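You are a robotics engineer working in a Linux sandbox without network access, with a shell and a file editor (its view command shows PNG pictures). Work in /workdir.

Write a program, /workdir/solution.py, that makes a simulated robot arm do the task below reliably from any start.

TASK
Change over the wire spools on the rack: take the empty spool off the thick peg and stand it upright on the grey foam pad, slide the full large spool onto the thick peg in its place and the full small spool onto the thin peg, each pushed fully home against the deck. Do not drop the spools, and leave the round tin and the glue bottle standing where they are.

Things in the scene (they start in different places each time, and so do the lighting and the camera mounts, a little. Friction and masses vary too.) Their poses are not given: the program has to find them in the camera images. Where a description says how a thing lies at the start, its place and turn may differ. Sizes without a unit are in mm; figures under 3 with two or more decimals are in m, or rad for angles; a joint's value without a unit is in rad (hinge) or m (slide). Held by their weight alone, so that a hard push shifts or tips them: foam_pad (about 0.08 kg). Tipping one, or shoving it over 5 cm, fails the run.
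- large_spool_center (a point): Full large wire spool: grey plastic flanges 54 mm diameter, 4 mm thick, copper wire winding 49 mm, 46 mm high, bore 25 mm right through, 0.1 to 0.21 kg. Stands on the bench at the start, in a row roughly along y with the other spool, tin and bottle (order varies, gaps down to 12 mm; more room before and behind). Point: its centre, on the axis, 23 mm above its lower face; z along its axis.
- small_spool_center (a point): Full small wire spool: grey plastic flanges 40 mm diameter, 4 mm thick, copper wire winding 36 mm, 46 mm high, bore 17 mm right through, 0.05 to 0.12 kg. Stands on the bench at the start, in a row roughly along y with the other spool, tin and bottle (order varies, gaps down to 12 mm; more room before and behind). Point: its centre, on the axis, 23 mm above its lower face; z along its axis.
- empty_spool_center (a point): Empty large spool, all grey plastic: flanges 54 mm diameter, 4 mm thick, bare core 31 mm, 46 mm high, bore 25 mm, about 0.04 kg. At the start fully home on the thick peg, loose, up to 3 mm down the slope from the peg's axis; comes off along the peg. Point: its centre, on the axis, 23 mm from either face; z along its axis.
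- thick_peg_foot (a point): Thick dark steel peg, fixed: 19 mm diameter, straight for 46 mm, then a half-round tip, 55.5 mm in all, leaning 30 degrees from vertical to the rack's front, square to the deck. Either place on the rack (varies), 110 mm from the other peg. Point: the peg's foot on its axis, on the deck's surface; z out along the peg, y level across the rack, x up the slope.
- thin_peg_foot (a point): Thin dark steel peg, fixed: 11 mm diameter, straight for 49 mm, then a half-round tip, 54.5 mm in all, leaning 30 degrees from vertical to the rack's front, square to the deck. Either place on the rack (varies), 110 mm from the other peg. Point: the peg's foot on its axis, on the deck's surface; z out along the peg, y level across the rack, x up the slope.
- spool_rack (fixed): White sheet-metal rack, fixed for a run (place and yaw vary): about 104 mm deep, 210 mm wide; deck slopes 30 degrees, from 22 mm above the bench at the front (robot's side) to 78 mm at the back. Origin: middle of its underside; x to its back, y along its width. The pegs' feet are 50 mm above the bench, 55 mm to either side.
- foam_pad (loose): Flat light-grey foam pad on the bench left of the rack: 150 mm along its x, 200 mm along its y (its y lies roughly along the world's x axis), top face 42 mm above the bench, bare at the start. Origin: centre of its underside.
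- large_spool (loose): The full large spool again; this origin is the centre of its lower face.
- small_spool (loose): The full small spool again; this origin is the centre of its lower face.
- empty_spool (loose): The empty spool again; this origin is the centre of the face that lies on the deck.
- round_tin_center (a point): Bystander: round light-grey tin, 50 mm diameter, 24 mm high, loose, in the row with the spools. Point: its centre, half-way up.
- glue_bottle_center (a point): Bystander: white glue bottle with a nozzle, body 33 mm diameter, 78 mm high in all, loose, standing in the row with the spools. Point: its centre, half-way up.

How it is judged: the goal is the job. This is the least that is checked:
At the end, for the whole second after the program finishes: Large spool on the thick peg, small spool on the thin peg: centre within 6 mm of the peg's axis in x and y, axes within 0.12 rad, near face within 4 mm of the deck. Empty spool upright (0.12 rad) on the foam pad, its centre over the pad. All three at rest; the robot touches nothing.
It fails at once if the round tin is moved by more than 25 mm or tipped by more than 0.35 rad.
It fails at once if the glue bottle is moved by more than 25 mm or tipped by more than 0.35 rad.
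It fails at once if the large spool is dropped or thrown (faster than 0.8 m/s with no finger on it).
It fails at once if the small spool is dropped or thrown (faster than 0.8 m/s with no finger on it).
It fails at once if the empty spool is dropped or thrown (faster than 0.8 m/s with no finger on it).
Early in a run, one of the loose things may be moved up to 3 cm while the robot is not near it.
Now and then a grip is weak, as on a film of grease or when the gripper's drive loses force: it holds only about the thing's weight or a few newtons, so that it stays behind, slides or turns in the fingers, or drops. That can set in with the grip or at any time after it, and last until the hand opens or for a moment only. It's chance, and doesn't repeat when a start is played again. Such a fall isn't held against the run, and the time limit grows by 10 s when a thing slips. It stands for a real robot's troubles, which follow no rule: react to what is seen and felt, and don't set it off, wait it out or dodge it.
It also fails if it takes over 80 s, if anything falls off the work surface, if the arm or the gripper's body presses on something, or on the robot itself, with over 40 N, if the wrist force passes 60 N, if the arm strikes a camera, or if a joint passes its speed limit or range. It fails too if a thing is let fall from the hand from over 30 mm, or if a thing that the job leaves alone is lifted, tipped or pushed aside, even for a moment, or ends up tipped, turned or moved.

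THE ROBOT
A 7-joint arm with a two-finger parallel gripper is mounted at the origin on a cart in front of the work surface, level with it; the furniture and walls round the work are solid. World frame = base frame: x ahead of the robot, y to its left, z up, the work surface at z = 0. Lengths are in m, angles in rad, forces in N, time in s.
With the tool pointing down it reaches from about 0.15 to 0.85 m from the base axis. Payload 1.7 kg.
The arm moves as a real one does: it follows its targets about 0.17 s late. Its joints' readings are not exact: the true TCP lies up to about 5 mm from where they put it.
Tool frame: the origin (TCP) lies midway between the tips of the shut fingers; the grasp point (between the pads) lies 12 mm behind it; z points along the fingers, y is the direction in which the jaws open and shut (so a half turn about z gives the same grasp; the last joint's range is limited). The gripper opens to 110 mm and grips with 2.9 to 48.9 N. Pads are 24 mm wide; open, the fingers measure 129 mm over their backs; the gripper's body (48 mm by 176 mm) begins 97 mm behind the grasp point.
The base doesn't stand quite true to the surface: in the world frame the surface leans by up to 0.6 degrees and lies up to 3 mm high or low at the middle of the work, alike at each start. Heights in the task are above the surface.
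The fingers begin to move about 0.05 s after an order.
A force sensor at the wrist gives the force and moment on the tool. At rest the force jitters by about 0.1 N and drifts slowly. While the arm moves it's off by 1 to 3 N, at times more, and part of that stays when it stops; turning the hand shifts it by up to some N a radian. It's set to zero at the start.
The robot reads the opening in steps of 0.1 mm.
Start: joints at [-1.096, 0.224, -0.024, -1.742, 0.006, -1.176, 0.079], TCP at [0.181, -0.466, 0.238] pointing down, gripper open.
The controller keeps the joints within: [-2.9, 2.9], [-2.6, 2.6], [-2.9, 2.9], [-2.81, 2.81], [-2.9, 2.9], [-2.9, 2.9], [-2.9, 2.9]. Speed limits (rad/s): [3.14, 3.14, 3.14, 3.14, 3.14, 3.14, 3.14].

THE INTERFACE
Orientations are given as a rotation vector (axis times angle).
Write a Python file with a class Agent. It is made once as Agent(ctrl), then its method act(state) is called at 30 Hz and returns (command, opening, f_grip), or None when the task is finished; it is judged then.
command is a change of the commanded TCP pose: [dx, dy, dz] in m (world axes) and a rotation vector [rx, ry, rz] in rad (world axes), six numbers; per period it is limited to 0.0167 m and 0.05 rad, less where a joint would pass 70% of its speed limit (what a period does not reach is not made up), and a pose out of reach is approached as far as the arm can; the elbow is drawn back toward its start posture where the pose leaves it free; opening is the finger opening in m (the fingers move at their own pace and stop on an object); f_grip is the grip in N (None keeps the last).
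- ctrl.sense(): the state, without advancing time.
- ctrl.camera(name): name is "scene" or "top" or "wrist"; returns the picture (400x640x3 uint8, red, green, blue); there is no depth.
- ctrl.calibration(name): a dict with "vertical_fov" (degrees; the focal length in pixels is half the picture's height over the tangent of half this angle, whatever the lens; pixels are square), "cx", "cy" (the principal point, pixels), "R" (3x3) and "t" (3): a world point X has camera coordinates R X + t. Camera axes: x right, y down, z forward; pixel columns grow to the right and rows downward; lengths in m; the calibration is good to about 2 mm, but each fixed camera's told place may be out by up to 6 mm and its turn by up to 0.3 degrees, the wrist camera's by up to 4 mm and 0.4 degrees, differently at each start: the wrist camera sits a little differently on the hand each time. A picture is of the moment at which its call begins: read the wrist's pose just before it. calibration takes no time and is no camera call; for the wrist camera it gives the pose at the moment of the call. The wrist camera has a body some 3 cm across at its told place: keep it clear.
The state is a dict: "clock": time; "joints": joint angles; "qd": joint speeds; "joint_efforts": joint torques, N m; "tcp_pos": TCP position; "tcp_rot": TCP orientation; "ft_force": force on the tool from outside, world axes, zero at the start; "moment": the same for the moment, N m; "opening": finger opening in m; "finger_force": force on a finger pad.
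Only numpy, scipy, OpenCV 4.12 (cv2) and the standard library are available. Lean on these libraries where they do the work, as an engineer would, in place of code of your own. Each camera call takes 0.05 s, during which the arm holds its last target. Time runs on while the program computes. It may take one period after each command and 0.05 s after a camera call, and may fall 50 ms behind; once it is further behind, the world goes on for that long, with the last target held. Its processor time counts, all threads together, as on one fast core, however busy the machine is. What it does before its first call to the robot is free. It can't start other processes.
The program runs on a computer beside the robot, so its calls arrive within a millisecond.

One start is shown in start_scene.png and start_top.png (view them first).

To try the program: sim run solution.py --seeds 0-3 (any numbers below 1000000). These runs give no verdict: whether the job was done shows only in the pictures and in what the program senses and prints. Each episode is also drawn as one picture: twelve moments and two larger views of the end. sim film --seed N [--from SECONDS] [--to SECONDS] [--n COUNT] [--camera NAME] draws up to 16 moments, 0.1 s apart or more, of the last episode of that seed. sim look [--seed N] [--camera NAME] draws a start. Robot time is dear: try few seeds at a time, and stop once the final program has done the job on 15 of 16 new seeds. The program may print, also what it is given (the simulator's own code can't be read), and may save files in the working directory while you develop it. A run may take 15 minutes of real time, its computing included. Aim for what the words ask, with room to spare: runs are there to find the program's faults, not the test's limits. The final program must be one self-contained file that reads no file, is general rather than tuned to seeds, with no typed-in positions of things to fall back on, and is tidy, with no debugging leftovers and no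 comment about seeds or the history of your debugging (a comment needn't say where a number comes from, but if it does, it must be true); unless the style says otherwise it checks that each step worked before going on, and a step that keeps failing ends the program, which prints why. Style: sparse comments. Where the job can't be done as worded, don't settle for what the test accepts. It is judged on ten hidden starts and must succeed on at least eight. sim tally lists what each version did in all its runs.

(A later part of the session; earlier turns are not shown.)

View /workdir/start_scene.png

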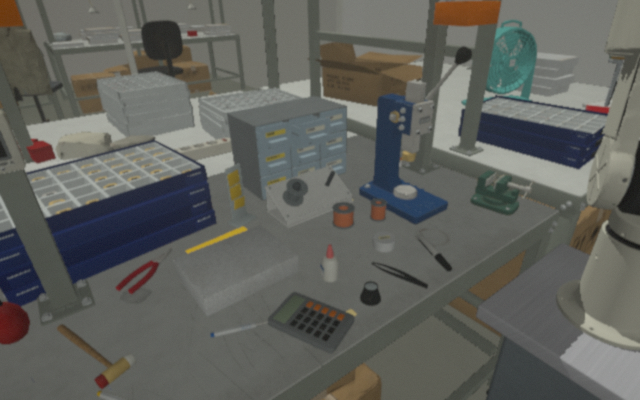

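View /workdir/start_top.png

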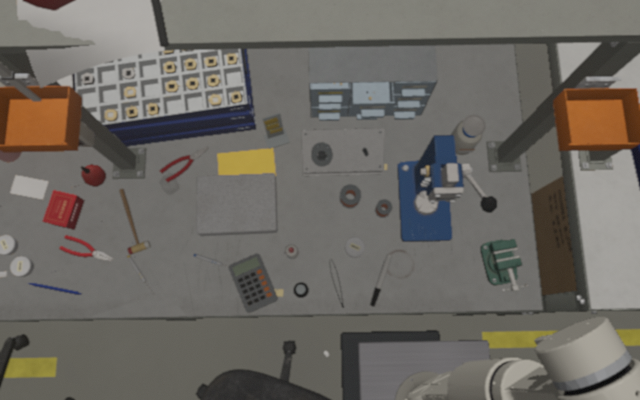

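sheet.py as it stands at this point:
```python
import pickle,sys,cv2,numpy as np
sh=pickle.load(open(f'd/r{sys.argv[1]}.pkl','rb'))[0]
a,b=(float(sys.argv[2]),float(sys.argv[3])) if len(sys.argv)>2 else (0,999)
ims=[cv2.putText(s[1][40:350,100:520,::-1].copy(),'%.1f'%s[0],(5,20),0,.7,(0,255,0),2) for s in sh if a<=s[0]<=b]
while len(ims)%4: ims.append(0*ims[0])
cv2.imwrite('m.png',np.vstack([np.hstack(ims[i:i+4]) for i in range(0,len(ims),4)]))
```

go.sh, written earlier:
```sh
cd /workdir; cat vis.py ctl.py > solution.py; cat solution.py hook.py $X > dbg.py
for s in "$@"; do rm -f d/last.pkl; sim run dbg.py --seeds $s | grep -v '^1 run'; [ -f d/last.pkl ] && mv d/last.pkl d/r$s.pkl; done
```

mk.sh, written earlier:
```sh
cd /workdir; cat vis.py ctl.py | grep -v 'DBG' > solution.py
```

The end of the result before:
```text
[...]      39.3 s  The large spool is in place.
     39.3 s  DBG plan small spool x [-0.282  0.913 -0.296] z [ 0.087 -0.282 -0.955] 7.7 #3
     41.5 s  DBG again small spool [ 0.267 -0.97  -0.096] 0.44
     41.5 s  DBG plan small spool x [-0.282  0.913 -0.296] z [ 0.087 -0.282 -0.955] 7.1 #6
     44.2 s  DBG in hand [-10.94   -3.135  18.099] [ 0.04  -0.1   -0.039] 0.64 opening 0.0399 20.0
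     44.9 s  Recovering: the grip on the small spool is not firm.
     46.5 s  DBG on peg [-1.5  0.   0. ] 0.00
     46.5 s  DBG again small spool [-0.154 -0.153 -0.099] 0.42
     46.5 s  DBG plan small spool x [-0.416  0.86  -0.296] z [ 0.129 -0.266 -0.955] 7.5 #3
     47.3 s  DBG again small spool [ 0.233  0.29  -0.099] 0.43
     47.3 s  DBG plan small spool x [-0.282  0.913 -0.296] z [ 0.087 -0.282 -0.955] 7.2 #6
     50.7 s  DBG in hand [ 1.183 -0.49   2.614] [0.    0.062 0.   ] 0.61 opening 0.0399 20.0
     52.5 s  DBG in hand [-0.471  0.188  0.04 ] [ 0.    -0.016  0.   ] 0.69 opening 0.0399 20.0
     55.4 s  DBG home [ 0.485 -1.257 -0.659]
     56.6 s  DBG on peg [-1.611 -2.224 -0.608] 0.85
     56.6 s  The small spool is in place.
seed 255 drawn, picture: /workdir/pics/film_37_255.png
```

```bash
cd /workdir && bash mk.sh; cat solution.py
```

```bash
cd /workdir && sed -n 300,700p solution.py
```

```bash
cd /workdir && python3 sheet.py 255 41 53; cat ends.py go.sh; sim tally
```

```text
"""Changes over the wire spools on the rack.

Things are found by matching their outlines to picture edges: a grid search
first, then a least-squares fit in close wrist-camera views.  Contacts are
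made slowly and steered by the wrist force.
"""
from collections import namedtuple
from functools import partial
from itertools import combinations, product

import cv2
import numpy as np
from scipy.ndimage import maximum_filter, uniform_filter, uniform_filter1d
from scipy.optimize import least_squares
from scipy.spatial.transform import Rotation

cv2.setNumThreads(1)

X, Y, Z = np.eye(3)
Spool = namedtuple("Spool", "name flange core bore")  # radii
Peg = namedtuple("Peg", "radius length")
LARGE = Spool("large spool", 0.027, 0.0245, 0.0125)
SMALL = Spool("small spool", 0.020, 0.018, 0.0085)
EMPTY = Spool("empty spool", 0.027, 0.0155, 0.0125)
THICK, THIN = Peg(0.0095, 0.0555), Peg(0.0055, 0.0545)
HEIGHT, FLANGE = 0.046, 0.004
SLOPE, PEG_GAP, PEG_FOOT = np.radians(30), 0.110, 0.050
SCREW = (0.046, 0.095)  # the deck's four screws, from its middle
PAD_SIZE = np.array([0.150, 0.200, 0.042])
PRESS_BASE = np.array([0.200, 0.125, 0.024])  # the blue hand press that stands right of the work
TIN_RADIUS, TIN_HEIGHT = 0.025, 0.024
BOTTLE_RADIUS, BOTTLE_SHOULDER, BOTTLE_HEIGHT = 0.0165, 0.042, 0.078
FULL_OPEN = 0.110
WRIST = 0.327  # from the fingertips to the wrist's pivot


# ---------------------------------------------------------------- geometry

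def rot(vector):
    return Rotation.from_rotvec(vector).as_matrix()


def rotvec(matrix):
    return Rotation.from_matrix(matrix).as_rotvec()


def unit(v):
    return v / (np.linalg.norm(v, axis=-1, keepdims=True) + 1e-12)


class Pose:
    def __init__(self, p=(0, 0, 0), R=np.eye(3)):
        self.p, self.R = np.array(p, float), R

    def __call__(self, points):
        return np.asarray(points) @ self.R.T + self.p

    def __matmul__(self, other):
        return Pose(self(other.p), self.R @ other.R)

    def inv(self):
        return Pose(-self.R.T @ self.p, self.R.T)

    def shifted(self, d):
        return Pose(self.p + d, self.R)

    def along(self, distance):
        return self.shifted(distance * self.R[:, 2])

    def apart(self, other):
        """Distance and angle to another pose."""
        return np.linalg.norm(self.p - other.p), np.linalg.norm(rotvec(self.R @ other.R.T))

    @property
    def yaw(self):
        return np.arctan2(-self.R[0, 1], self.R[1, 1])


def box(x, y, z):
    return np.array([(a, b, c) for a in x for b in y for c in z])


# ---------------------------------------------------------------- outlines
# An outline maps the eye point to rows (point, tangent), in the thing's frame.

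def segment(a, b, n):
    a, b = np.array(a, float), np.array(b, float)
    points = a + np.outer((np.arange(n) + 0.5) / n, b - a)
    return np.hstack([points, np.tile(unit(b - a), (n, 1))])


def circle(radius, z, n, centre=(0, 0)):
    a = np.arange(n) * 2 * np.pi / n
    c, s = np.cos(a), np.sin(a)
    return np.column_stack([centre[0] + radius * c, centre[1] + radius * s,
                            np.full(n, z), -s, c, np.zeros(n)])


def facing(ring, eye):
    return np.sum(ring[:, :2] * (eye[:2] - ring[:, :2]), axis=1) > 0


def hidden_by_disc(edges, eye, radius, z):
    points = edges[:, :3]
    share = (z - points[:, 2]) / (eye[2] - points[:, 2])
    crossing = points + share[:, None] * (eye - points)
    return (share > 0) & (share < 1) & (np.hypot(*crossing[:, :2].T) < radius)


def spool_outline(spool, eye):
    """Origin at the centre of the lower face.  In pictures the flanges look a little slimmer than they are."""
    rim = circle(spool.flange - 0.0006, HEIGHT, 40)
    rim[facing(rim, eye), 2] -= FLANGE
    bore = circle(spool.bore + 0.0003, HEIGHT, 20)
    if spool is not EMPTY:
        bore[~facing(bore, eye), 2] -= FLANGE
    foot = circle(spool.flange - 0.0006, 0.0, 24)
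    foot = foot[facing(foot, eye) & ~hidden_by_disc(foot, eye, spool.flange + 0.002, HEIGHT - FLANGE)]
    return np.vstack([rim, bore, foot])


def lying_outline(spool, eye):
    """A spool seen from its side, so that either end may be the nearer one."""
    if eye[2] < HEIGHT / 2 - 1e-6:
        return placed(partial(lying_outline, spool), Pose(HEIGHT * Z, rot(np.pi * X)), eye)
    ends = spool_outline(spool, eye)
    if eye[2] - HEIGHT < 0.4 * np.hypot(*eye[:2]):
        ends = ends[(np.hypot(*ends[:, :2].T) > spool.core) & facing(ends, eye)]
    side = spool.core * unit(np.cross(Z, eye))
    root = circle(spool.core, FLANGE, 24)
    barrel = np.vstack([root[facing(root, eye)]]
                       + [segment(s + 2 * FLANGE * Z, s + (HEIGHT - 2 * FLANGE) * Z, 14) for s in (-side, side)])
    return np.vstack([ends, barrel[~hidden_by_disc(barrel, eye, spool.flange, HEIGHT - FLANGE)]])


def peg_outline(peg, eye):
    ball = (peg.length - peg.radius) * Z
    sight = unit(eye - ball)
    side = unit(np.cross(Z, sight))
    up = np.cross(sight, side)
    a = np.linspace(0, np.pi, 12)[:, None]
    tip = np.hstack([ball + peg.radius * (np.cos(a) * side + np.sin(a) * up),
                     np.cos(a) * up - np.sin(a) * side])
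    foot = circle(peg.radius, 0.0, 12)
    flanks = [segment(s * peg.radius * side, ball + s * peg.radius * side, 8) for s in (-1, 1)]
    return np.vstack([tip, foot[facing(foot, eye)], *flanks])


def placed(outline, pose, eye):
    edges = outline(pose.inv()(eye))
    return np.hstack([pose(edges[:, :3]), edges[:, 3:] @ pose.R.T])


def rack_outline(side, eye):
    """The rack at the start, in the thick peg's frame; the thin peg is towards side * y."""
    thick = peg_outline(THICK, eye)
    parts = [thick[thick[:, 2] > HEIGHT],
             placed(partial(spool_outline, EMPTY), Pose(-0.0015 * X), eye),
             placed(partial(peg_outline, THIN), Pose(side * PEG_GAP * Y), eye)]
    parts += [circle(0.003, 0.001, 8, (x, side * PEG_GAP / 2 + y))
              for x in (-SCREW[0], SCREW[0]) for y in (-SCREW[1], SCREW[1])]
    return np.vstack(parts)


def tin_outline(eye):
    foot = circle(TIN_RADIUS, 0.0, 24)
    return np.vstack([circle(TIN_RADIUS, TIN_HEIGHT, 40), foot[facing(foot, eye)]])


def bottle_outline(eye):
    foot = circle(BOTTLE_RADIUS, 0.0, 16)
    shoulder = circle(BOTTLE_RADIUS, BOTTLE_SHOULDER, 24)
    side = unit(np.cross(Z, eye))
    parts = [foot[facing(foot, eye)], shoulder[~facing(shoulder, eye)]]
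    for s in (-side, side):
        parts += [segment(BOTTLE_RADIUS * s, BOTTLE_RADIUS * s + BOTTLE_SHOULDER * Z, 6),
                  segment(0.007 * s + 0.056 * Z, 0.003 * s + BOTTLE_HEIGHT * Z, 5)]
    return np.vstack(parts)


def foam_outline(eye):
    corners = np.array([(1, 1, 2), (-1, 1, 2), (-1, -1, 2), (1, -1, 2)]) * PAD_SIZE / 2
    parts = []
    for a, b in zip(corners, np.roll(corners, 1, axis=0)):
        if np.dot((a + b)[:2], (eye - a)[:2]) > 0:
            parts.append(segment(a * (1, 1, 0), b * (1, 1, 0), 14))
        parts.append(segment(a, b, 14))
    return np.vstack(parts)


def finger_outline(eye):
    """The black finger pads of the open hand, in the tool frame."""
    tip, half, root, thickness = -0.0025, 0.011, -0.0605, 0.003
    parts = []
    for s in (-1, 1):
        face, back = s * FULL_OPEN / 2, s * (FULL_OPEN / 2 + thickness)
        parts += [segment((half, face, tip), (-half, face, tip), 12),
                  segment((-half, face, tip), (-half, face, root), 16),
                  segment((half, back, tip), (half, back, root), 16),
                  segment((half, back, root), (-half, back, root), 12)]
    return np.vstack(parts)


# ---------------------------------------------------------------- vision

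class View:
    """A picture, its edge maps and the transform from the world to its camera."""

    def __init__(self, image, calibration, camera, slack=0.0):
        self.camera, self.slack = camera, slack
        self.focal = float(image.shape[0] / 2 / np.tan(np.radians(calibration["vertical_fov"]) / 2))
        self.centre = np.float32([calibration["cx"], calibration["cy"]])
        self.smooth = cv2.GaussianBlur(image.astype(np.float32), (0, 0), 0.7)
        self.gx = cv2.Scharr(self.smooth, -1, 1, 0, scale=1 / 32)
        self.gy = cv2.Scharr(self.smooth, -1, 0, 1, scale=1 / 32)
        mean = np.full((1, 3), 1 / 3, np.float32)
        xx, yy, xy = (cv2.transform(a * b, mean) for a, b in
                      ((self.gx, self.gx), (self.gy, self.gy), (self.gx, self.gy)))
        norm = xx + yy + (0.8 + 0.012 * cv2.transform(self.smooth, mean)) ** 2
        # Edge direction as a doubled angle (either side may be the lit one), then visibility.
        self.edges = cv2.GaussianBlur(
            cv2.merge([(xx - yy) / norm, 2 * xy / norm, np.ones_like(norm)]), (0, 0), 0.7)

    @property
    def eye(self):
        return self.camera.inv().p

    def pixels(self, points):
        c = self.camera(points)
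        return c[..., :2] / np.maximum(c[..., 2:], 0.01) * self.focal + self.centre

    def normals(self, edges):
        t = unit(self.pixels(edges[:, :3] + 1e-4 * edges[:, 3:]) - self.pixels(edges[:, :3]))
        return np.column_stack([t[:, 1], -t[:, 0]])

    def hide(self, corners):
        hull = cv2.convexHull(self.pixels(corners).astype(np.int32))
        cv2.fillConvexPoly(self.edges, hull, (0, 0, 0))

    def hide_hand(self, tool, opening):
        gap = opening / 2 - 0.001
        for s in (-1, 1):
            self.hide(tool(np.vstack([box((-0.013, 0.013), (s * gap, s * (gap + 0.009)), (0.001,)),
                                      box((-0.014, 0.014), (s * gap, s * (gap + 0.022)), (-0.1,))])))
        self.hide(tool(box((-0.016, 0.025), (-0.09, 0.09), (-0.12, -0.15))))


def sample(image, pixels):
    return cv2.remap(image, pixels.astype(np.float32), None, cv2.INTER_LINEAR)


def match(view, outline, pose, shifts):
    """Edge agreement and visible share of the outline, for each shift of the pose."""
    edges = placed(outline, pose, view.eye)
    nx, ny = view.normals(edges).T
    a, b = np.float32(shifts @ view.camera.R.T), np.float32(view.camera(edges[:, :3]))
    scale = view.focal / np.maximum(a[:, 2:] + b[:, 2], 0.01)
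    u, v = ((a[:, i:i + 1] + b[:, i]) * scale + view.centre[i] for i in (0, 1))
    found = cv2.remap(view.edges, u, v, cv2.INTER_LINEAR)
    weights = np.zeros((len(edges), 3, 2), np.float32)
    weights[:, 0, 0], weights[:, 1, 0], weights[:, 2, 1] = nx * nx - ny * ny, 2 * nx * ny, 1
    return found.reshape(len(shifts), -1) @ weights.reshape(-1, 2) / len(edges)


def level_grid(centre, half, step):
    xs, ys = (np.arange(-h, h + step / 2, step) for h in np.broadcast_to(half, 2))
    return centre + np.stack(np.meshgrid(xs, ys, [0.0], indexing="ij"), -1)[:, :, 0]


def search(views, outline, pose, half, step=0.002, tile=28):
    """Scores the pose shifted over a level grid; returns the scores and the positions."""
    grid = level_grid(pose.p, half, step)
    rows, columns = grid.shape[:2]
    agreement, seen = 0, 0.5
    for view in views:
        both = np.zeros((rows, columns, 2))
        for i, j in product(range(0, rows, tile), range(0, columns, tile)):
            part = grid[i:i + tile, j:j + tile]
            mean = part.mean(axis=(0, 1))
            both[i:i + tile, j:j + tile] = match(
                view, outline, Pose(mean, pose.R), part.reshape(-1, 3) - mean).reshape(*part.shape[:2], 2)
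        score = both[..., 0]
        agreement += 0.4 * score + 0.6 * maximum_filter(score, 1 + 2 * round(view.slack / step))
        seen += both[..., 1]
    return agreement / seen, grid


def redness(view):
    """How red or copper-coloured each pixel's surroundings are, from 0 to 1."""
    r, g, b = cv2.split(view.smooth)
    return cv2.dilate(np.clip((r - np.maximum(g, b)) / (r + 15) / 0.3 - 0.4, 0, 1), np.ones((7, 7)))


def speckle(view):
    """How grainy, like foam, each pixel's surroundings are, from 0 to 1."""
    grey = view.smooth.mean(axis=2)
    grain = np.abs(grey - cv2.medianBlur(grey, 5)) / (grey + 10)
    grain = cv2.medianBlur(np.uint8(np.clip(10000 * grain, 0, 255)), 9)
    return np.clip((np.float32(grain) - 15) / 20, 0, 1)


def look_up(views, cue, points):
    """The mean of a cue at a grid of points, over the views that show them."""
    total, seen = 0, 0.1
    for view in views:
        pixels = view.pixels(points)
        visible = sample(view.edges, pixels)[..., 2]
        total, seen = total + visible * sample(cue(view), pixels), seen + visible
    return total / seen


def peaks(score, grid, count):
    tops = np.argwhere(score == maximum_filter(score, 9))
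    tops = tops[np.argsort(-score[tuple(tops.T)])[:count]]
    return [(score[i, j], grid[i, j]) for i, j in tops]


def best_pose(views, outline, poses, half, step=0.002):
    found = []
    for pose in poses:
        score, p = peaks(*search(views, outline, pose, half, step), 1)[0]
        found.append((score, Pose(p, pose.R)))
    return max(found, key=lambda f: f[0])


def nearest_edges(view, edges, reach):
    """For each outline point: its normal, the edge pixel found along it, and a weight."""
    pixels, normals = view.pixels(edges[:, :3]), view.normals(edges)
    steps = np.arange(-reach - 1, reach + 1.1, 0.5)
    line = pixels[:, None] + steps[:, None] * normals[:, None]
    gx, gy = sample(view.gx, line), sample(view.gy, line)
    nx, ny = normals.T[:, :, None, None]
    across = np.linalg.norm(gx * nx + gy * ny, axis=2)
    along = np.linalg.norm(gx * ny - gy * nx, axis=2)
    left, mid, right = across[:, :-2], across[:, 1:-1], across[:, 2:]
    good = (mid >= left) & (mid > right) & (mid > np.maximum(1.5, 2 * along[:, 1:-1]))
    merit = good * np.sqrt(mid) * np.exp(-(steps[1:-1] / reach) ** 2)
    rows, k = np.arange(len(edges)), merit.argmax(axis=1)
    a, b, c = left[rows, k], mid[rows, k], right[rows, k]
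    offset = steps[k + 1] + np.clip(0.25 * (c - a) / np.maximum(2 * b - a - c, 1e-6), -0.5, 0.5)
    visible = sample(view.edges, line)[..., 2].min(axis=1) > 0.99
    weight = good[rows, k] * visible * b / (b + 3)
    return normals, pixels + offset[:, None] * normals, weight, visible


def fit(views, outline, prior, spread, start=None, reaches=(4, 2.5, 1.5)):
    """Fits a pose to the edges; spread is the prior's doubt in x, y, z and the turns about them.

    Returns the pose and the share of the visible outline that lies on an edge."""
    spread = np.array(spread, float)
    free = spread > 0

    def pose_at(q):
        d = np.zeros(6)
        d[free] = q * spread[free]
        return Pose(prior.p + d[:3], rot(d[3:]) @ prior.R)

    def misses(q):
        pose = pose_at(q)
        return np.concatenate([np.sum((view.pixels(pose(points)) - target) * normal, axis=1)
                               for view, points, normal, target, _, _ in pairs])

    def residuals(q):
        r = misses(q) / 0.5
        return np.concatenate([weights * np.sign(r) * np.sqrt(np.log1p(r * r)), q])

    start = start or prior
    q = np.r_[start.p - prior.p, rotvec(start.R @ prior.R.T)][free] / spread[free]
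< truncated lines 369-769 >
...elf.on_peg:
            options[lost] = []
            for centre, half in (FALL_AREA, (self.foam(PAD_SIZE[2] * Z), 0.1)):
                lying = [lying_pose(centre + lost.flange * Z, a) for a in np.arange(12) * np.pi / 12]
                for poses in ([Pose(centre)], lying):
                    options[lost] += sightings(views, lost, poses, half, 3)
        for key, seen in assign(options).items():
            if key == lost and seen.merit < SURE:
                raise Trouble(f"the {lost.name} is not to be seen anywhere it could be picked up")
            if isinstance(key, Spool) or seen.merit > 0.33:
                self.loose[key] = seen.pose

    def find_again(self, view, spool, half):
        """Looks for a spool near its last pose; returns whether it was seen."""
        last = self.loose[spool]
        seen = sightings([view], spool, [last], half, 2, height_doubt=0.0004)[0]
        found = seen.merit > LIKELY
        if found:
            self.loose[spool] = seen.pose
        return found

    def seen_on_peg(self, views, spool):
        """Whether the spool sits on its peg against the deck."""
        peg = self.peg(spool)
        pose, share = fit(views, THINGS[spool].outline, peg @ Pose(-0.0015 * X), [0.003, 0.003, 0.004, 0, 0, 0])
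        x, y, z = peg.inv()(pose.p)
        return share > 0.5 and np.hypot(x, y) < 0.009 and -0.006 < z < 0.003

    def look_in_hand(self):
        """Updates the hold; returns how far the spool has slid and swung between the pads."""
        view = self.view()
        view.camera = self.mount
        outline, last = THINGS[self.held].outline, self.hold
        pose, share = fit([view], outline, last, [0.003, 0.001, 0.002, 0, 0.03, 0])
        if share < 0.62:
            shifts = box(np.arange(-0.012, 0.0121, 0.001), (0,), np.arange(-0.008, BITE + 0.003, 0.002))
            guesses = []
            for swing, roll in product(np.arange(-0.9, 0.91, 0.1), (-0.15, 0, 0.15)):
                guess = last @ TOP_FLANGE @ Pose(R=rot(swing * X + roll * Y)) @ TOP_FLANGE.inv()
                score = match(view, outline, guess, shifts)[:, 0]
                guesses.append((score.max(), guess.shifted(shifts[score.argmax()])))
            guesses.sort(key=lambda g: -g[0])
            fits = [fit([view], outline, guess, [0.003, 0.002, 0.003, 0.05, 0.05, 0]) for _, guess in guesses[:3]]
            pose, share = max([(pose, share + 0.05)] + fits, key=lambda f: f[1])
        if share < SURE:
            return np.inf, np.inf
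        self.hold = pose
        return (pose @ TOP_FLANGE).apart(last @ TOP_FLANGE)

    # ---- planning

    def obstacles(self, spool):
        """Everything but the spool itself, with some margin round the tall parts of the press."""
        deck = Pose((self.thick.p + self.thin.p) / 2, self.thick.R)
        found = [block(deck, (-0.060, 0.058), (-0.105, 0.105), (-0.03, 0)),
                 block(deck, (-0.061, -0.054), (-0.105, 0.105), (-0.02, 0.004)),     # front lip
                 (self.foam.along(PAD_SIZE[2] / 2), PAD_SIZE / 2),
                 (self.press.along(PRESS_BASE[2] / 2 - 0.004), PRESS_BASE / 2),
                 block(self.press, (0.02, 0.105), (-0.03, 0.036), (0, 0.27)),        # column
                 block(self.press, (-0.042, 0.06), (-0.03, 0.037), (0.14, 0.275)),   # head
                 block(self.press, (-0.025, 0.04), (0, 0.051), (0.19, 0.27)),        # its side screws
                 block(self.press, (-0.12, 0.02), (-0.075, -0.021), (0.25, 0.39)),   # lever
                 cylinder(self.press.shifted((-0.007, 0.002, 0.08)), 0.022, 0.23),   # ram
                 cylinder(self.press.shifted(-0.005 * X), 0.030, 0.038)]             # anvil
        for other, peg in ((LARGE, THICK), (SMALL, THIN)):
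            loaded = other in self.on_peg
            found.append(cylinder(self.peg(other), other.flange + 0.003 if loaded else peg.radius, peg.length))
        return found + [cylinder(pose, THINGS[key].radius, THINGS[key].height)
                        for key, pose in self.loose.items() if key != spool]

    def clearances(self, spool, hands):
        """For each hand pose and obstacle, the least gap there, on the way in and on the way up."""
        centres, radii = hand_spheres(jaws_round(spool))
        ways = [(hand, hand.along(-0.03), hand.along(-HOVER), raised(hand, ROW_TOP), raised(hand, TRAVEL))
                for hand in hands]
        points = np.array([[pose(centres) for pose in way] for way in ways])
        return np.column_stack([(gaps(points, thing) - radii).min(axis=(1, 2)) for thing in self.obstacles(spool)])

    def roomiest(self, spool, frames, grasps, bias):
        """Of the grasps in the given spool frames, the one with room there and at the spool's peg."""
        hands = [frame @ hand for frame, hand in product(frames, grasps)]
        room = self.clearances(spool, hands)
        if spool is not EMPTY:
            at_peg = self.clearances(spool, [self.peg(spool) @ hand for hand in grasps])
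            room = np.hstack([room, np.tile(at_peg, (len(frames), 1))])
        # The arm cannot fold its wrist close to its base.
        cramped = np.array([np.hypot(*hand.along(-WRIST - HOVER).p[:2]) < 0.26 for hand in hands])
        cost = np.sum(np.maximum(ROOM - room, 0) ** 2, axis=1) / ROOM + 0.02 * cramped + np.ravel(bias)
        best = cost.argmin()
        return Plan(hands[best], grasps[best % len(grasps)].inv(), cost[best], room[best].min())

    def plan(self, spool):
        """The best grasp; where there is room, an upright hand with its jaws along x is preferred."""
        if spool in self.on_peg:
            return self.roomiest(spool, [self.peg(spool) @ Pose(-0.0005 * X)], [grasp(a) for a in LEANS], 0.003 * LEANS)
        at = self.loose[spool]
        if is_lying(at):
            yaws = np.arctan2(at.R[0, 2], -at.R[1, 2]) + np.pi * np.arange(-2, 2)
            yaws = yaws[(-3.8 < yaws) & (yaws < 1.5)]
            return self.roomiest(spool, [lying_pose(middle(at), yaw) for yaw in yaws],
                                 [grasp(a, SHALLOW_BITE) for a in (0.8, 1.05)],
                                 np.repeat(0.001 * np.abs(yaws + 1.2), 2))
        yaws = np.arange(-1.8, 1.28 + np.arctan2(at.p[1], at.p[0]), 0.15)  # within the last joint's range
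        return self.roomiest(spool, [Pose(at.p, rot(yaw * Z)) for yaw in yaws],
                             [grasp(a, bite) for bite in (BITE, SHALLOW_BITE) for a in LEANS],
                             np.add.outer(0.001 * np.abs(yaws), np.r_[0.003 * LEANS, 0.003 * LEANS + 0.005]))

    # ---- handling

    def travel(self, goal, height=TRAVEL, before=None):
        """Goes up, across in a bow away from the press, and down."""
        up, start, end = raised(self.target, ROW_TOP), raised(self.target, height), raised(before or goal, height)
        halfway = Pose((start.p + end.p) / 2, rot(rotvec(end.R @ start.R.T) / 2) @ start.R)
        if halfway.p[1] < self.press.p[1] + 0.14:
            halfway.p[:2] = min(start.p, end.p, key=lambda p: p[1])[0], self.press.p[1] + 0.14
        yaws = [(np.arctan2(hand.R[1, 1], hand.R[0, 1]) + 4) % (2 * np.pi) - 4 for hand in (start, end)]
        if np.ptp(yaws) > 2:
            # The short way round could run into the last joint's limit.
            yield from self.glide(up, start, Pose(halfway.p + 0.04 * Y, rot(np.mean(yaws) * Z) @ FLIP))
            yield from self.move(end, goal)
        else:
            yield from self.move(up, start, halfway, end, goal)

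    def carry(self, pose):
        """Takes the held spool over everything to a pose."""
        goal = pose @ self.hold.inv()
        yield from self.travel(goal, CARRY + HEIGHT - BITE, goal.shifted(0.012 * pose.R[:, 2]))

    def take(self, spool, plan, out):
        """Grips a spool, lifts it a little along out and checks the grip; returns the force reading before."""
        hand, hold, reach = plan.hand, plan.hold, BITE + 0.012
        lying = is_lying(hand @ hold)
        self.force = FIRM_GRIP if lying else GRIP
        yield from self.move(hand.along(-reach), speed=0.15, blend=0.12, within=0.001)
        zero = yield from self.wait(0.1)
        blocked = yield from self.slide(hand.R[:, 2], reach, 5, zero, top=0.05)
        if blocked:
            if self.tool.apart(hand)[0] > 0.006:
                raise Trouble(f"the fingers hit something beside the {spool.name}")
            yield from self.glide(self.target.along(-0.001), blend=0.07)
        yield from self.wait(0.1)
        yield from self.jaws(0.0)
        if abs(self.state["opening"] - 2 * spool.flange) > 0.0035:
            raise Trouble(f"the fingers missed the {spool.name}")
        self.held, self.hold = spool, Pose(R=hold.R).shifted(self.tool.inv()((hand @ hold).p) * (1, 0, 1))
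        self.on_peg.discard(spool)
        yield from self.slide(out, LIFT, 12, zero)
        yield from self.wait(0.13)
        slid, swung = self.look_in_hand()
        if (slid > 0.007 or swung > 0.15 or self.state["finger_force"] < 0.93 * GRIP) and not lying:
            yield from self.slide(-out, LIFT, 5, zero, top=0.025)
            self.held = None
            raise Trouble(f"the grip on the {spool.name} is not firm")
        return zero

    def let_go(self, spool):
        self.held, self.force = None, GRIP
        yield from self.jaws(jaws_round(spool))
        yield from self.move(self.target.along(-HOVER), speed=0.15, blend=0.12)

    def hover_over(self, spool):
        plan = self.plan(spool)
        if plan.room < -0.004:
            raise Trouble(f"there is no room to grip the {spool.name}")
        self.opening = jaws_round(spool)
        hover = plan.hand.along(-HOVER)
        shift, turn = self.target.apart(hover)
        if shift > 0.05 or turn > 0.35:
            yield from self.travel(hover)
        elif shift > 0.005 or turn > 0.05:
            yield from self.move(hover, blend=0.12)
        return plan

    def draw_off(self, spool):
        out = self.peg(spool).R[:, 2]
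        plan = yield from self.hover_over(spool)
        zero = yield from self.take(spool, plan, out)
        if (yield from self.slide(out, THICK.length + 0.008 - LIFT, 12, zero)):
            yield from self.slide(-out, THICK.length, 8, zero, top=0.015)
            self.held = None
            raise Trouble(f"the {spool.name} sticks on its peg")

    def pick_up(self, spool):
        yield from self.hover_over(spool)
        if not self.find_again(self.view(), spool, 0.035):
            raise Trouble(f"the {spool.name} is not where it was")
        plan = yield from self.hover_over(spool)
        yield from self.take(spool, plan, Z)

    def set_on_pad(self, spool):
        spot = self.pad_spot(spool)
        yield from self.carry(spot.along(0.022))
        self.loose[spool] = spot
        slid, swung = self.look_in_hand()
        if slid > 0.004 or swung > 0.05:
            yield from self.move(spot.along(0.022) @ self.hold.inv(), speed=0.1, blend=0.12)
        zero = yield from self.wait(0.1)
        height = (self.tool @ self.hold).p[2] - spot.p[2]
        felt = yield from self.slide(-Z, height + 0.012, 2.5, zero, slow_from=height - 0.005 if slid < np.inf else 0)
        # Under a weak grip the pad is not felt, but it pushes the spool up between the fingers.
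        if not felt and self.look_in_hand()[0] < 0.003:
            raise Trouble(f"nothing supports the {spool.name}")
        yield from self.let_go(spool)
        if not self.find_again(self.view(), spool, 0.012):
            raise Trouble(f"the {spool.name} is not standing on the pad")

    def push_on(self, spool):
        """Slides the held spool down its peg until it presses on the deck."""
        peg, mouth, entry = self.peg(spool), THICK.length + 0.005, 0.016
        yield from self.carry(peg.along(mouth + 0.010))
        slid, _ = self.look_in_hand()
        if slid == np.inf or self.clearances(spool, [peg @ self.hold.inv()]).min() < -0.004:
            raise Trouble(f"the {spool.name} has turned in the fingers")
        yield from self.move(peg.along(mouth) @ self.hold.inv(), within=0.0008, speed=0.1, blend=0.1)
        zero = yield from self.wait(0.1)
        down = -peg.R[:, 2]
        if not (yield from self.slide(down, entry, 8, zero, top=0.035)):
            yield from self.slide(down, mouth - entry + 0.007, 6, zero, slow_from=mouth - entry - 0.004)
        gap = peg.inv()((self.tool @ self.hold).p)[2]
        if gap > 0.02:
            yield from self.slide(-down, mouth - gap, 15, zero)
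            raise Trouble(f"the {spool.name} jams on its peg")
        self.loose.pop(spool)
        yield from self.let_go(spool)
        if not self.seen_on_peg([self.view()], spool):
            raise Trouble(f"the {spool.name} is not home on its peg")
        self.on_peg.add(spool)

    # ---- the job

    def recover(self, spool):
        """Frees the hand and finds out where the spool is."""
        if self.held:
            try:
                yield from self.set_on_pad(spool)
                return
            except Trouble as trouble:
                if self.held:
                    raise
                self.report(f"Recovering: {trouble}.")
        yield from self.let_go(spool)
        yield from self.wait(0.3)
        view = self.view()
        self.on_peg.discard(spool)
        if self.seen_on_peg([view], spool):
            self.on_peg.add(spool)
        elif spool not in self.loose or not self.find_again(view, spool, 0.02):
            self.loose.pop(spool, None)
            yield from self.find_loose(spool)
        if spool in self.on_peg:
            self.loose.pop(spool, None)

    def in_place(self, spool):
        if spool is not EMPTY:
            return spool in self.on_peg
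        if spool not in self.loose or is_lying(self.loose[spool]):
            return False
        offset = self.foam.inv()(self.loose[spool].p)
        return np.all(np.abs(offset[:2]) < PAD_SIZE[:2] / 2 - spool.flange) and offset[2] > PAD_SIZE[2] / 2

    def transfer(self, spool):
        for _ in range(TRIES):
            try:
                yield from self.draw_off(spool) if spool in self.on_peg else self.pick_up(spool)
                yield from self.set_on_pad(spool) if spool is EMPTY else self.push_on(spool)
            except Trouble as trouble:
                self.report(f"Recovering: {trouble}.")
                yield from self.recover(spool)
            if self.in_place(spool):
                self.report(f"The {spool.name} is in place.")
                return
        raise Trouble(f"the {spool.name} could not be moved in {TRIES} tries")

    def run(self):
        try:
            yield from self.find_fixtures()
        except Trouble as trouble:
            self.report(f"Looking again: {trouble}.")
            yield from self.find_fixtures()
        yield from self.transfer(EMPTY)
        yield from self.find_loose()
        for spool in sorted((LARGE, SMALL), key=lambda s: self.plan(s).cost):
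            yield from self.transfer(spool)
```

```text


def look_up(views, cue, points):
    """The mean of a cue at a grid of points, over the views that show them."""
    total, seen = 0, 0.1
    for view in views:
        pixels = view.pixels(points)
        visible = sample(view.edges, pixels)[..., 2]
        total, seen = total + visible * sample(cue(view), pixels), seen + visible
    return total / seen


def peaks(score, grid, count):
    tops = np.argwhere(score == maximum_filter(score, 9))
    tops = tops[np.argsort(-score[tuple(tops.T)])[:count]]
    return [(score[i, j], grid[i, j]) for i, j in tops]


def best_pose(views, outline, poses, half, step=0.002):
    found = []
    for pose in poses:
        score, p = peaks(*search(views, outline, pose, half, step), 1)[0]
        found.append((score, Pose(p, pose.R)))
    return max(found, key=lambda f: f[0])


def nearest_edges(view, edges, reach):
    """For each outline point: its normal, the edge pixel found along it, and a weight."""
    pixels, normals = view.pixels(edges[:, :3]), view.normals(edges)
    steps = np.arange(-reach - 1, reach + 1.1, 0.5)
    line = pixels[:, None] + steps[:, None] * normals[:, None]
    gx, gy = sample(view.gx, line), sample(view.gy, line)
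    nx, ny = normals.T[:, :, None, None]
    across = np.linalg.norm(gx * nx + gy * ny, axis=2)
    along = np.linalg.norm(gx * ny - gy * nx, axis=2)
    left, mid, right = across[:, :-2], across[:, 1:-1], across[:, 2:]
    good = (mid >= left) & (mid > right) & (mid > np.maximum(1.5, 2 * along[:, 1:-1]))
    merit = good * np.sqrt(mid) * np.exp(-(steps[1:-1] / reach) ** 2)
    rows, k = np.arange(len(edges)), merit.argmax(axis=1)
    a, b, c = left[rows, k], mid[rows, k], right[rows, k]
    offset = steps[k + 1] + np.clip(0.25 * (c - a) / np.maximum(2 * b - a - c, 1e-6), -0.5, 0.5)
    visible = sample(view.edges, line)[..., 2].min(axis=1) > 0.99
    weight = good[rows, k] * visible * b / (b + 3)
    return normals, pixels + offset[:, None] * normals, weight, visible


def fit(views, outline, prior, spread, start=None, reaches=(4, 2.5, 1.5)):
    """Fits a pose to the edges; spread is the prior's doubt in x, y, z and the turns about them.

    Returns the pose and the share of the visible outline that lies on an edge."""
    spread = np.array(spread, float)
    free = spread > 0

    def pose_at(q):
        d = np.zeros(6)
        d[free] = q * spread[free]
        return Pose(prior.p + d[:3], rot(d[3:]) @ prior.R)

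    def misses(q):
        pose = pose_at(q)
        return np.concatenate([np.sum((view.pixels(pose(points)) - target) * normal, axis=1)
                               for view, points, normal, target, _, _ in pairs])

    def residuals(q):
        r = misses(q) / 0.5
        return np.concatenate([weights * np.sign(r) * np.sqrt(np.log1p(r * r)), q])

    start = start or prior
    q = np.r_[start.p - prior.p, rotvec(start.R @ prior.R.T)][free] / spread[free]
    for reach in reaches:
        pose, pairs = pose_at(q), []
        for view in views:
            edges = placed(outline, pose, view.eye)
            pairs.append((view, pose.inv()(edges[:, :3]), *nearest_edges(view, edges, reach)))
        weights = np.concatenate([pair[4] for pair in pairs])
        q = least_squares(residuals, q, max_nfev=8, xtol=1e-3, ftol=1e-3).x
    visible = sum(pair[5].sum() for pair in pairs)
    return pose_at(q), np.sum((np.abs(misses(q)) < 1) & (weights > 0)) / max(visible, 30)


def camera_mount(shots):
    """The transform from tool to wrist camera, corrected by where the finger pads appear."""
    views = [View(image, calibration, told) for image, calibration, told in shots]
    told = views[0].camera
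    pivot = Pose(views[0].eye)
    outline = partial(placed, finger_outline, pivot.inv())
    _, start = best_pose(views, outline, [pivot.along(z) for z in (-0.003, 0, 0.003)], 0.007, 0.0005)
    pose, share = fit(views, outline, pivot, [0.0025] * 3 + [0.004] * 3, start, (3, 2, 1.5))
    return told @ pose @ pivot.inv(), share


Thing = namedtuple("Thing", "outline radius height red_height")
THINGS = {LARGE: Thing(partial(spool_outline, LARGE), LARGE.flange, HEIGHT, 0.032),
          SMALL: Thing(partial(spool_outline, SMALL), SMALL.flange, HEIGHT, 0.032),
          EMPTY: Thing(partial(spool_outline, EMPTY), EMPTY.flange, HEIGHT, None),
          "bottle": Thing(bottle_outline, BOTTLE_RADIUS, BOTTLE_HEIGHT, 0.066),
          "tin": Thing(tin_outline, TIN_RADIUS, TIN_HEIGHT, None)}
Sighting = namedtuple("Sighting", "merit pose")
SURE, LIKELY = 0.45, 0.40


def is_lying(pose):
    return pose.R[2, 2] < 0.5


def middle(pose):
    return pose(HEIGHT / 2 * Z)


def lying_pose(centre, heading):
    """A spool on its side, its y axis up."""
    return Pose(centre, rot(heading * Z) @ rot(np.pi / 2 * X)).along(-HEIGHT / 2)


def sightings(views, key, poses, half, count=4, height_doubt=0.003):
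    """The likeliest places of a thing round the given poses, best first."""
    thing, lying = THINGS[key], is_lying(poses[0])
    outline = partial(lying_outline, key) if lying else thing.outline
    places = []
    for pose in poses:
        score, grid = search(views, outline, pose, half, 0.003 if lying else 0.002)
        red = look_up(views, redness, grid + (thing.red_height or TIN_HEIGHT) * pose.R[:, 2])
        score *= 0.6 + 0.4 * (red if thing.red_height else 1 - red)
        places += [(value, Pose(p, pose.R)) for value, p in peaks(score, grid, count)]
    found = []
    for value, pose in sorted(places, key=lambda place: -place[0])[:count]:
        pose, share = fit(views, outline, pose, [0.004, 0.004, height_doubt, 0, 0, 0.15 * lying])
        found.append(Sighting((value + share) / 2, pose))
    return sorted(found, key=lambda s: -s.merit)


def assign(options):
    """Picks a sighting for each thing so that no two overlap."""
    def merit(choice):
        spots = [(middle(s.pose)[:2], THINGS[key].radius) for key, s in zip(options, choice)]
        clashes = sum(np.hypot(*(a - b)) < ra + rb - 0.008 for (a, ra), (b, rb) in combinations(spots, 2))
        return sum(s.merit for s in choice) - clashes
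    return dict(zip(options, max(product(*options.values()), key=merit)))


def deck_turn(yaw):
    return rot(yaw * Z) @ rot(-SLOPE * Y)


def find_rack(views, centre, half):
    """The thick peg's frame, the side of the thin peg and the share of the outline seen."""
    found = []
    spool = Pose(centre + PEG_FOOT * Z, deck_turn(0))
    for _, p in peaks(*search(views, THINGS[EMPTY].outline, spool, half), 2):
        turned = [Pose(p, deck_turn(yaw)) for yaw in np.arange(-0.52, 0.53, 0.04)]
        found += [(*best_pose(views, partial(rack_outline, side), turned, 0.01), side) for side in (-1, 1)]
    _, pose, side = max(found, key=lambda f: f[0])
    pose, share = fit(views, partial(rack_outline, side), pose, [0.005, 0.005, 0.004, 0, 0, 0.05])
    return pose, side, share


def find_foam(views, centre, half, yaws):
    """The pad's pose and the share of its outline seen.  Its grain tells it from its shadow."""
    step, border = 0.003, 35
    grain = look_up(views, speckle, level_grid(centre + PAD_SIZE[2] * Z, np.add(half, border * step), step))
    found = []
    for yaw in yaws:
        extent = np.abs(rot(np.round(yaw / (np.pi / 2)) * np.pi / 2 * Z) @ PAD_SIZE)[:2]
        filled = uniform_filter(grain, np.round(extent / step).astype(int))[border:, border:]
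        score, grid = search(views, foam_outline, Pose(centre, rot(yaw * Z)), half, step)
        value, p = peaks(score + filled[:score.shape[0], :score.shape[1]], grid, 1)[0]
        found.append((value, Pose(p, rot(yaw * Z))))
    return fit(views, foam_outline, max(found, key=lambda f: f[0])[1], [0.005, 0.005, 0.002, 0, 0, 0.03])


def find_press(view, centre, half):
    """The middle of the press's base, from its front and left edges; None if there is too little blue."""
    grid = level_grid(centre, half, 0.001)
    red, _, blue = cv2.split(sample(view.smooth, view.pixels(grid)))
    mask = cv2.morphologyEx(np.uint8(blue - red > 0.33 * (blue + 10)), cv2.MORPH_OPEN, np.ones((3, 3)))
    _, labels, stats, _ = cv2.connectedComponentsWithStats(mask)
    points = grid[(labels > 0) & (stats[labels, cv2.CC_STAT_AREA] > 800)]
    if len(points) < 4000:
        return None
    corner = np.array([np.percentile(points[:, 0], 0.3), np.percentile(points[:, 1], 99.7), 0])
    return Pose(corner + PRESS_BASE * (0.5, -0.5, 0))


# ---------------------------------------------------------------- clearance
# An obstacle is (pose, half sizes): three for a box, two (radius, half height) for a cylinder.

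def block(pose, x, y, z):
    corners = box(x, y, z)
    return pose @ Pose(corners.mean(axis=0)), np.ptp(corners, axis=0) / 2


def cylinder(pose, radius, height):
    return pose.along(height / 2), np.array([radius, height / 2])


def gaps(points, obstacle):
    pose, half = obstacle
    local = np.abs(pose.inv()(points))
    if len(half) == 2:
        local = np.stack([np.hypot(local[..., 0], local[..., 1]), local[..., 2]], axis=-1)
    excess = local - half
    return np.linalg.norm(np.maximum(excess, 0), axis=-1) + np.minimum(excess.max(axis=-1), 0)


def hand_spheres(opening):
    """Centres and radii, in the tool frame, of points and spheres that cover the hand and wrist."""
    across = opening / 2 + np.array([0, 0.010])
    fingers = box((-0.012, 0, 0.012), np.r_[-across, across], (0, -0.012, -0.025, -0.045))
    body = box((-0.024, 0.024), np.linspace(-0.088, 0.088, 7), (-0.109, -0.15, -0.195))
    balls = np.array([(0, 0, -0.22, 0.025), (0, 0, -0.26, 0.03), (0, 0, -WRIST, 0.06), (0.072, 0.019, -0.179, 0.022)])
    centres = np.vstack([fingers, body, balls[:, :3]])
    return centres, np.r_[np.zeros(len(centres) - len(balls)), balls[:, 3]]


# ---------------------------------------------------------------- robot

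DT = 1 / 30
GRIP, FIRM_GRIP = 20.0, 45.0
CREEP = 0.008          # speed at which things are touched
BITE = 0.014           # from the fingertips back to the middle of the gripped flange
SHALLOW_BITE = 0.009
JAW_ROOM = 0.007       # on each side of a flange
HOVER = 0.065          # from a grasp back to where the hand looks at it
LIFT = 0.012           # the trial lift after which a grip is checked
CARRY = 0.112          # height of a carried spool's underside
TRAVEL = 0.130         # height of the empty hand's fingertips
ROW_TOP = 0.090        # fingertip height at which a held spool is above its neighbours
ROOM = 0.008           # clearance wanted round the hand
LEANS = np.arange(6) * 0.15  # of the hand, away from the press
TRIES = 3
FLIP = np.array([[0.0, 1, 0], [1, 0, 0], [0, 0, -1]])  # hand down, jaws along x, camera on the left
TOP_FLANGE = Pose((HEIGHT - FLANGE / 2) * Z)

# Where the hand goes to see the bench, and the areas searched (centre, half sizes).
WAY_IN = Pose((0.23, -0.04, 0.22), rot(-1.1 * Z) @ FLIP)
LOOKOUTS = [(0.32, 0.06, 0.20), (0.44, 0.18, 0.20), (0.45, 0.39, 0.20)]
ROW_AREA = np.array([0.43, 0.18, 0.0]), (0.18, 0.27)
RACK_AREA = np.array([0.56, 0.20, 0.0]), (0.14, 0.20)
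FOAM_AREA = np.array([0.48, 0.47, 0.0]), (0.12, 0.16)
PRESS_AREA = np.array([0.47, -0.02, 0.0]), (0.16, 0.14)
FALL_AREA = np.array([0.45, 0.26, 0.0]), (0.20, 0.34)


class Trouble(Exception):
    """A step did not work."""


class Robot:
    """Motions, written as generators that yield one command per period."""

    def __init__(self, ctrl):
        self.ctrl = ctrl
        self.state = ctrl.sense()
        self.target = self.tool
        self.opening = FULL_OPEN
        self.force = GRIP
        self.held = None
        self.mount = None

    @property
    def tool(self):
        return Pose(self.state["tcp_pos"], rot(self.state["tcp_rot"]))

    def command(self, pose):
        if self.held and self.state["opening"] < 2 * self.held.flange - 0.010:
            spool, self.held = self.held, None
            raise Trouble(f"the {spool.name} slipped out of the fingers")
        if self.held and self.state["finger_force"] < 0.93 * GRIP:
            self.force = FIRM_GRIP
        shift, turn = pose.p - self.target.p, rotvec(pose.R @ self.target.R.T)
        share = 1 / max(1, np.linalg.norm(shift) / 0.016, np.linalg.norm(turn) / 0.048)
        self.target = Pose(self.target.p + share * shift, rot(share * turn) @ self.target.R)
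        return np.r_[shift, turn] * share, self.opening, self.force

    def wait(self, seconds):
        """Holds still; returns the mean wrist force."""
        forces = []
        for _ in range(round(seconds / DT)):
            yield self.command(self.target)
            forces.append(self.state["ft_force"])
        return np.mean(forces, axis=0)

    def settle(self):
        yield from self.wait(0.2)
        for _ in range(20):
            if np.abs(self.state["qd"]).max() < 0.03:
                break
            yield self.command(self.target)

    def glide(self, *poses, speed=0.3, blend=0.25):
        """Follows a path through the poses with rounded corners, without waiting for the arm."""
        start = self.target
        knots = np.array([np.r_[pose.p, rotvec(pose.R @ start.R.T)] for pose in (start, *poses)])
        legs = np.diff(knots, axis=0)
        spans = np.maximum(np.linalg.norm(legs[:, :3], axis=1) / speed, np.linalg.norm(legs[:, 3:], axis=1) / 1.2)
        times = np.r_[0, np.cumsum(spans + 1e-6)]
        ticks = np.arange(-blend, times[-1] + blend + DT, DT)
        path = np.column_stack([np.interp(ticks, times, column) for column in knots.T])
        for _ in range(2):
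            path = uniform_filter1d(path, round(blend / DT) | 1, axis=0, mode="nearest")
        for point in path[1:]:
            yield self.command(Pose(point[:3], rot(point[3:]) @ start.R))

    def move(self, *poses, within=0.003, **pace):
        """Moves through free space and checks that the hand arrived."""
        goal = poses[-1]
        yield from self.glide(*poses, **pace)
        for _ in range(4):
            yield from self.settle()
            miss, turn = self.tool.apart(goal)
            if miss < within and turn < 0.015:
                return
            self.target = self.tool
            yield from self.glide(goal, speed=0.1, blend=0.07)
        if miss > 0.003 or turn > 0.03:
            raise Trouble("the hand cannot reach its goal")

    def slide(self, direction, distance, limit, zero, top=0.06, slow_from=np.inf):
        """Travels along a line, giving way sideways; returns True if a force of limit stopped it."""
        start, speed, load = self.target.p, 0.0, 0.0
        for _ in range(round(6 / DT)):
            force = self.state["ft_force"] - zero
            against = -force @ direction
            side = force + against * direction
            load += 0.6 * (np.linalg.norm(side) - load)
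            if against > limit or load > 20:
                # The arm trails its target, so the target must come back or the force would keep rising.
                lead = (self.target.p - self.tool.p) @ direction
                yield self.command(self.target.shifted(-(lead - 0.0003) * direction))
                return True
            left = distance - (self.target.p - start) @ direction
            if left < 1e-5 and (self.target.p - self.tool.p) @ direction < 0.0015:
                return False
            wanted = np.clip(CREEP + 2.5 * (slow_from - (self.tool.p - start) @ direction), CREEP, top)
            speed = min(speed + 0.008, max(left, 0) / DT, wanted * np.clip(1.6 - max(against, load / 2) / 4, 0.25, 1))
            give = unit(side) * min(0.0005 * max(load - 2, 0), 0.006)
            yield self.command(self.target.shifted((speed * direction + give) * DT))
        return True

    def jaws(self, opening):
        """Sets the opening and waits for the fingers to stop."""
        self.opening = opening
        yield from self.wait(0.13)
        for _ in range(30):
            before = self.state["opening"]
            yield self.command(self.target)
            if abs(self.state["opening"] - before) < 0.0002:
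                break

    def shoot(self):
        self.state = self.ctrl.sense()
        calibration = self.ctrl.calibration("wrist")
        return self.ctrl.camera("wrist"), calibration, self.tool, self.state["opening"]

    def calibrate(self, shots):
        self.mount, share = camera_mount([(image, k, Pose(k["t"], np.array(k["R"])) @ tool)
                                          for image, k, tool, _ in shots])
        if share < SURE:
            raise Trouble("the wrist camera does not show the finger pads")

    def view(self, shot=None):
        image, calibration, tool, opening = shot or self.shoot()
        view = View(image, calibration, self.mount @ tool.inv(), slack=0.002)
        view.hide_hand(tool, opening)
        return view


Plan = namedtuple("Plan", "hand hold cost room")


def raised(pose, z):
    """A hand pose lifted to a height: straight up out of the row, then back along its own axis."""
    pose = pose.shifted(max(min(z, ROW_TOP) - pose.p[2], 0) * Z)
    return pose.along(max(z - pose.p[2], 0) / min(pose.R[2, 2], -0.5))


def grasp(lean=0.0, bite=BITE):
    """The hand on a spool's top flange, in the spool's frame, leaning towards the camera's side."""
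    return TOP_FLANGE @ Pose(R=rot(-lean * X)) @ Pose(-bite * Z, FLIP)


def jaws_round(spool):
    return 2 * (spool.flange + JAW_ROOM)


class Agent(Robot):
    def __init__(self, ctrl):
        super().__init__(ctrl)
        self.thick = self.thin = self.foam = self.press = None
        self.on_peg = {EMPTY}
        self.loose = {}      # thing -> pose, for whatever rests on the bench or the pad
        self.hold = None     # the held spool's pose in the tool frame
        self.job = self.run()

    def act(self, state):
        self.state = state
        try:
            return next(self.job, None)
        except Trouble as trouble:
            self.report(f"Giving up: {trouble}.")
            return None
```

```text
import sys,glob,cv2,numpy as np,os
o=[]
for s in sys.argv[1:]:
    im=cv2.imread(max(glob.glob(f'pics/film_*_{s}.png'),key=os.path.getmtime))
    first=cv2.resize(im[:225,:300][50:190,70:260],(610,450),interpolation=cv2.INTER_CUBIC);last=cv2.resize(im[450:675,900:][50:190,70:260],(610,450),interpolation=cv2.INTER_CUBIC)
    o.append(cv2.putText(np.hstack([first,last,im[675:,100:480],im[675:,720:1100]]),s,(5,30),0,1,(0,255,0),2))
cv2.imwrite('m.png',np.vstack(o))
cd /workdir; cat vis.py ctl.py hook.py $X > dbg.py
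for s in "$@"; do rm -f d/last.pkl; sim run dbg.py --seeds $s | grep -v '^1 run'; [ -f d/last.pkl ] && mv d/last.pkl d/r$s.pkl; done
versions 1-1: 2 runs
version 2, probe1.py: 2 runs, on seeds 0-1; peak wrist force 1 N, highest fall 0 mm, largest shift of a thing to be left alone 0 mm
version 3, probe2.py: 10 runs, on seeds 5,7-9,13,17,20-21,23,25; peak wrist force 1 N, highest fall 0 mm, largest shift of a thing to be left alone 0 mm
version 4, dbg.py: 1 runs, on seeds 1; peak wrist force 31 N, highest fall 0 mm, largest shift of a thing to be left alone 0 mm
version 5, dbg.py: 4 runs, on seeds 5,7,9,20; peak wrist force 42 N, highest fall 0 mm, largest shift of a thing to be left alone 0 mm
version 6, dbg.py: 4 runs, on seeds 5,13,21,24; peak wrist force 16 N, highest fall 0 mm, largest shift of a thing to be left alone 0 mm
version 7, dbg.py: 1 runs, on seeds 20; peak wrist force 14 N, highest fall 0 mm, largest shift of a thing to be left alone 0 mm
version 8, dbg.py: 1 runs, on seeds 20; peak wrist force 5 N, highest fall 0 mm, largest shift of a thing to be left alone 0 mm
version 9, dbg.py: 1 runs, on seeds 23; peak wrist force 13 N, highest fall 0 mm, largest shift of a thing to be left alone 0 mm
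version 10, dbg.py: 1 runs, on seeds 25; peak wrist force 4 N, highest fall 0 mm, largest shift of a thing to be left alone 0 mm
version 11, solution.py: 4 runs, on seeds 100-103; peak wrist force 18 N, highest fall 0 mm, largest shift of a thing to be left alone 0 mm
version 12, dbg.py: 4 runs, on seeds 221,227,238,263; peak wrist force 17 N, highest fall 0 mm, largest shift of a thing to be left alone 0 mm
version 13, dbg.py: 2 runs, on seeds 238,255; peak wrist force 13 N, highest fall 0 mm, largest shift of a thing to be left alone 0 mm
The program as it stands hasn't run.
```

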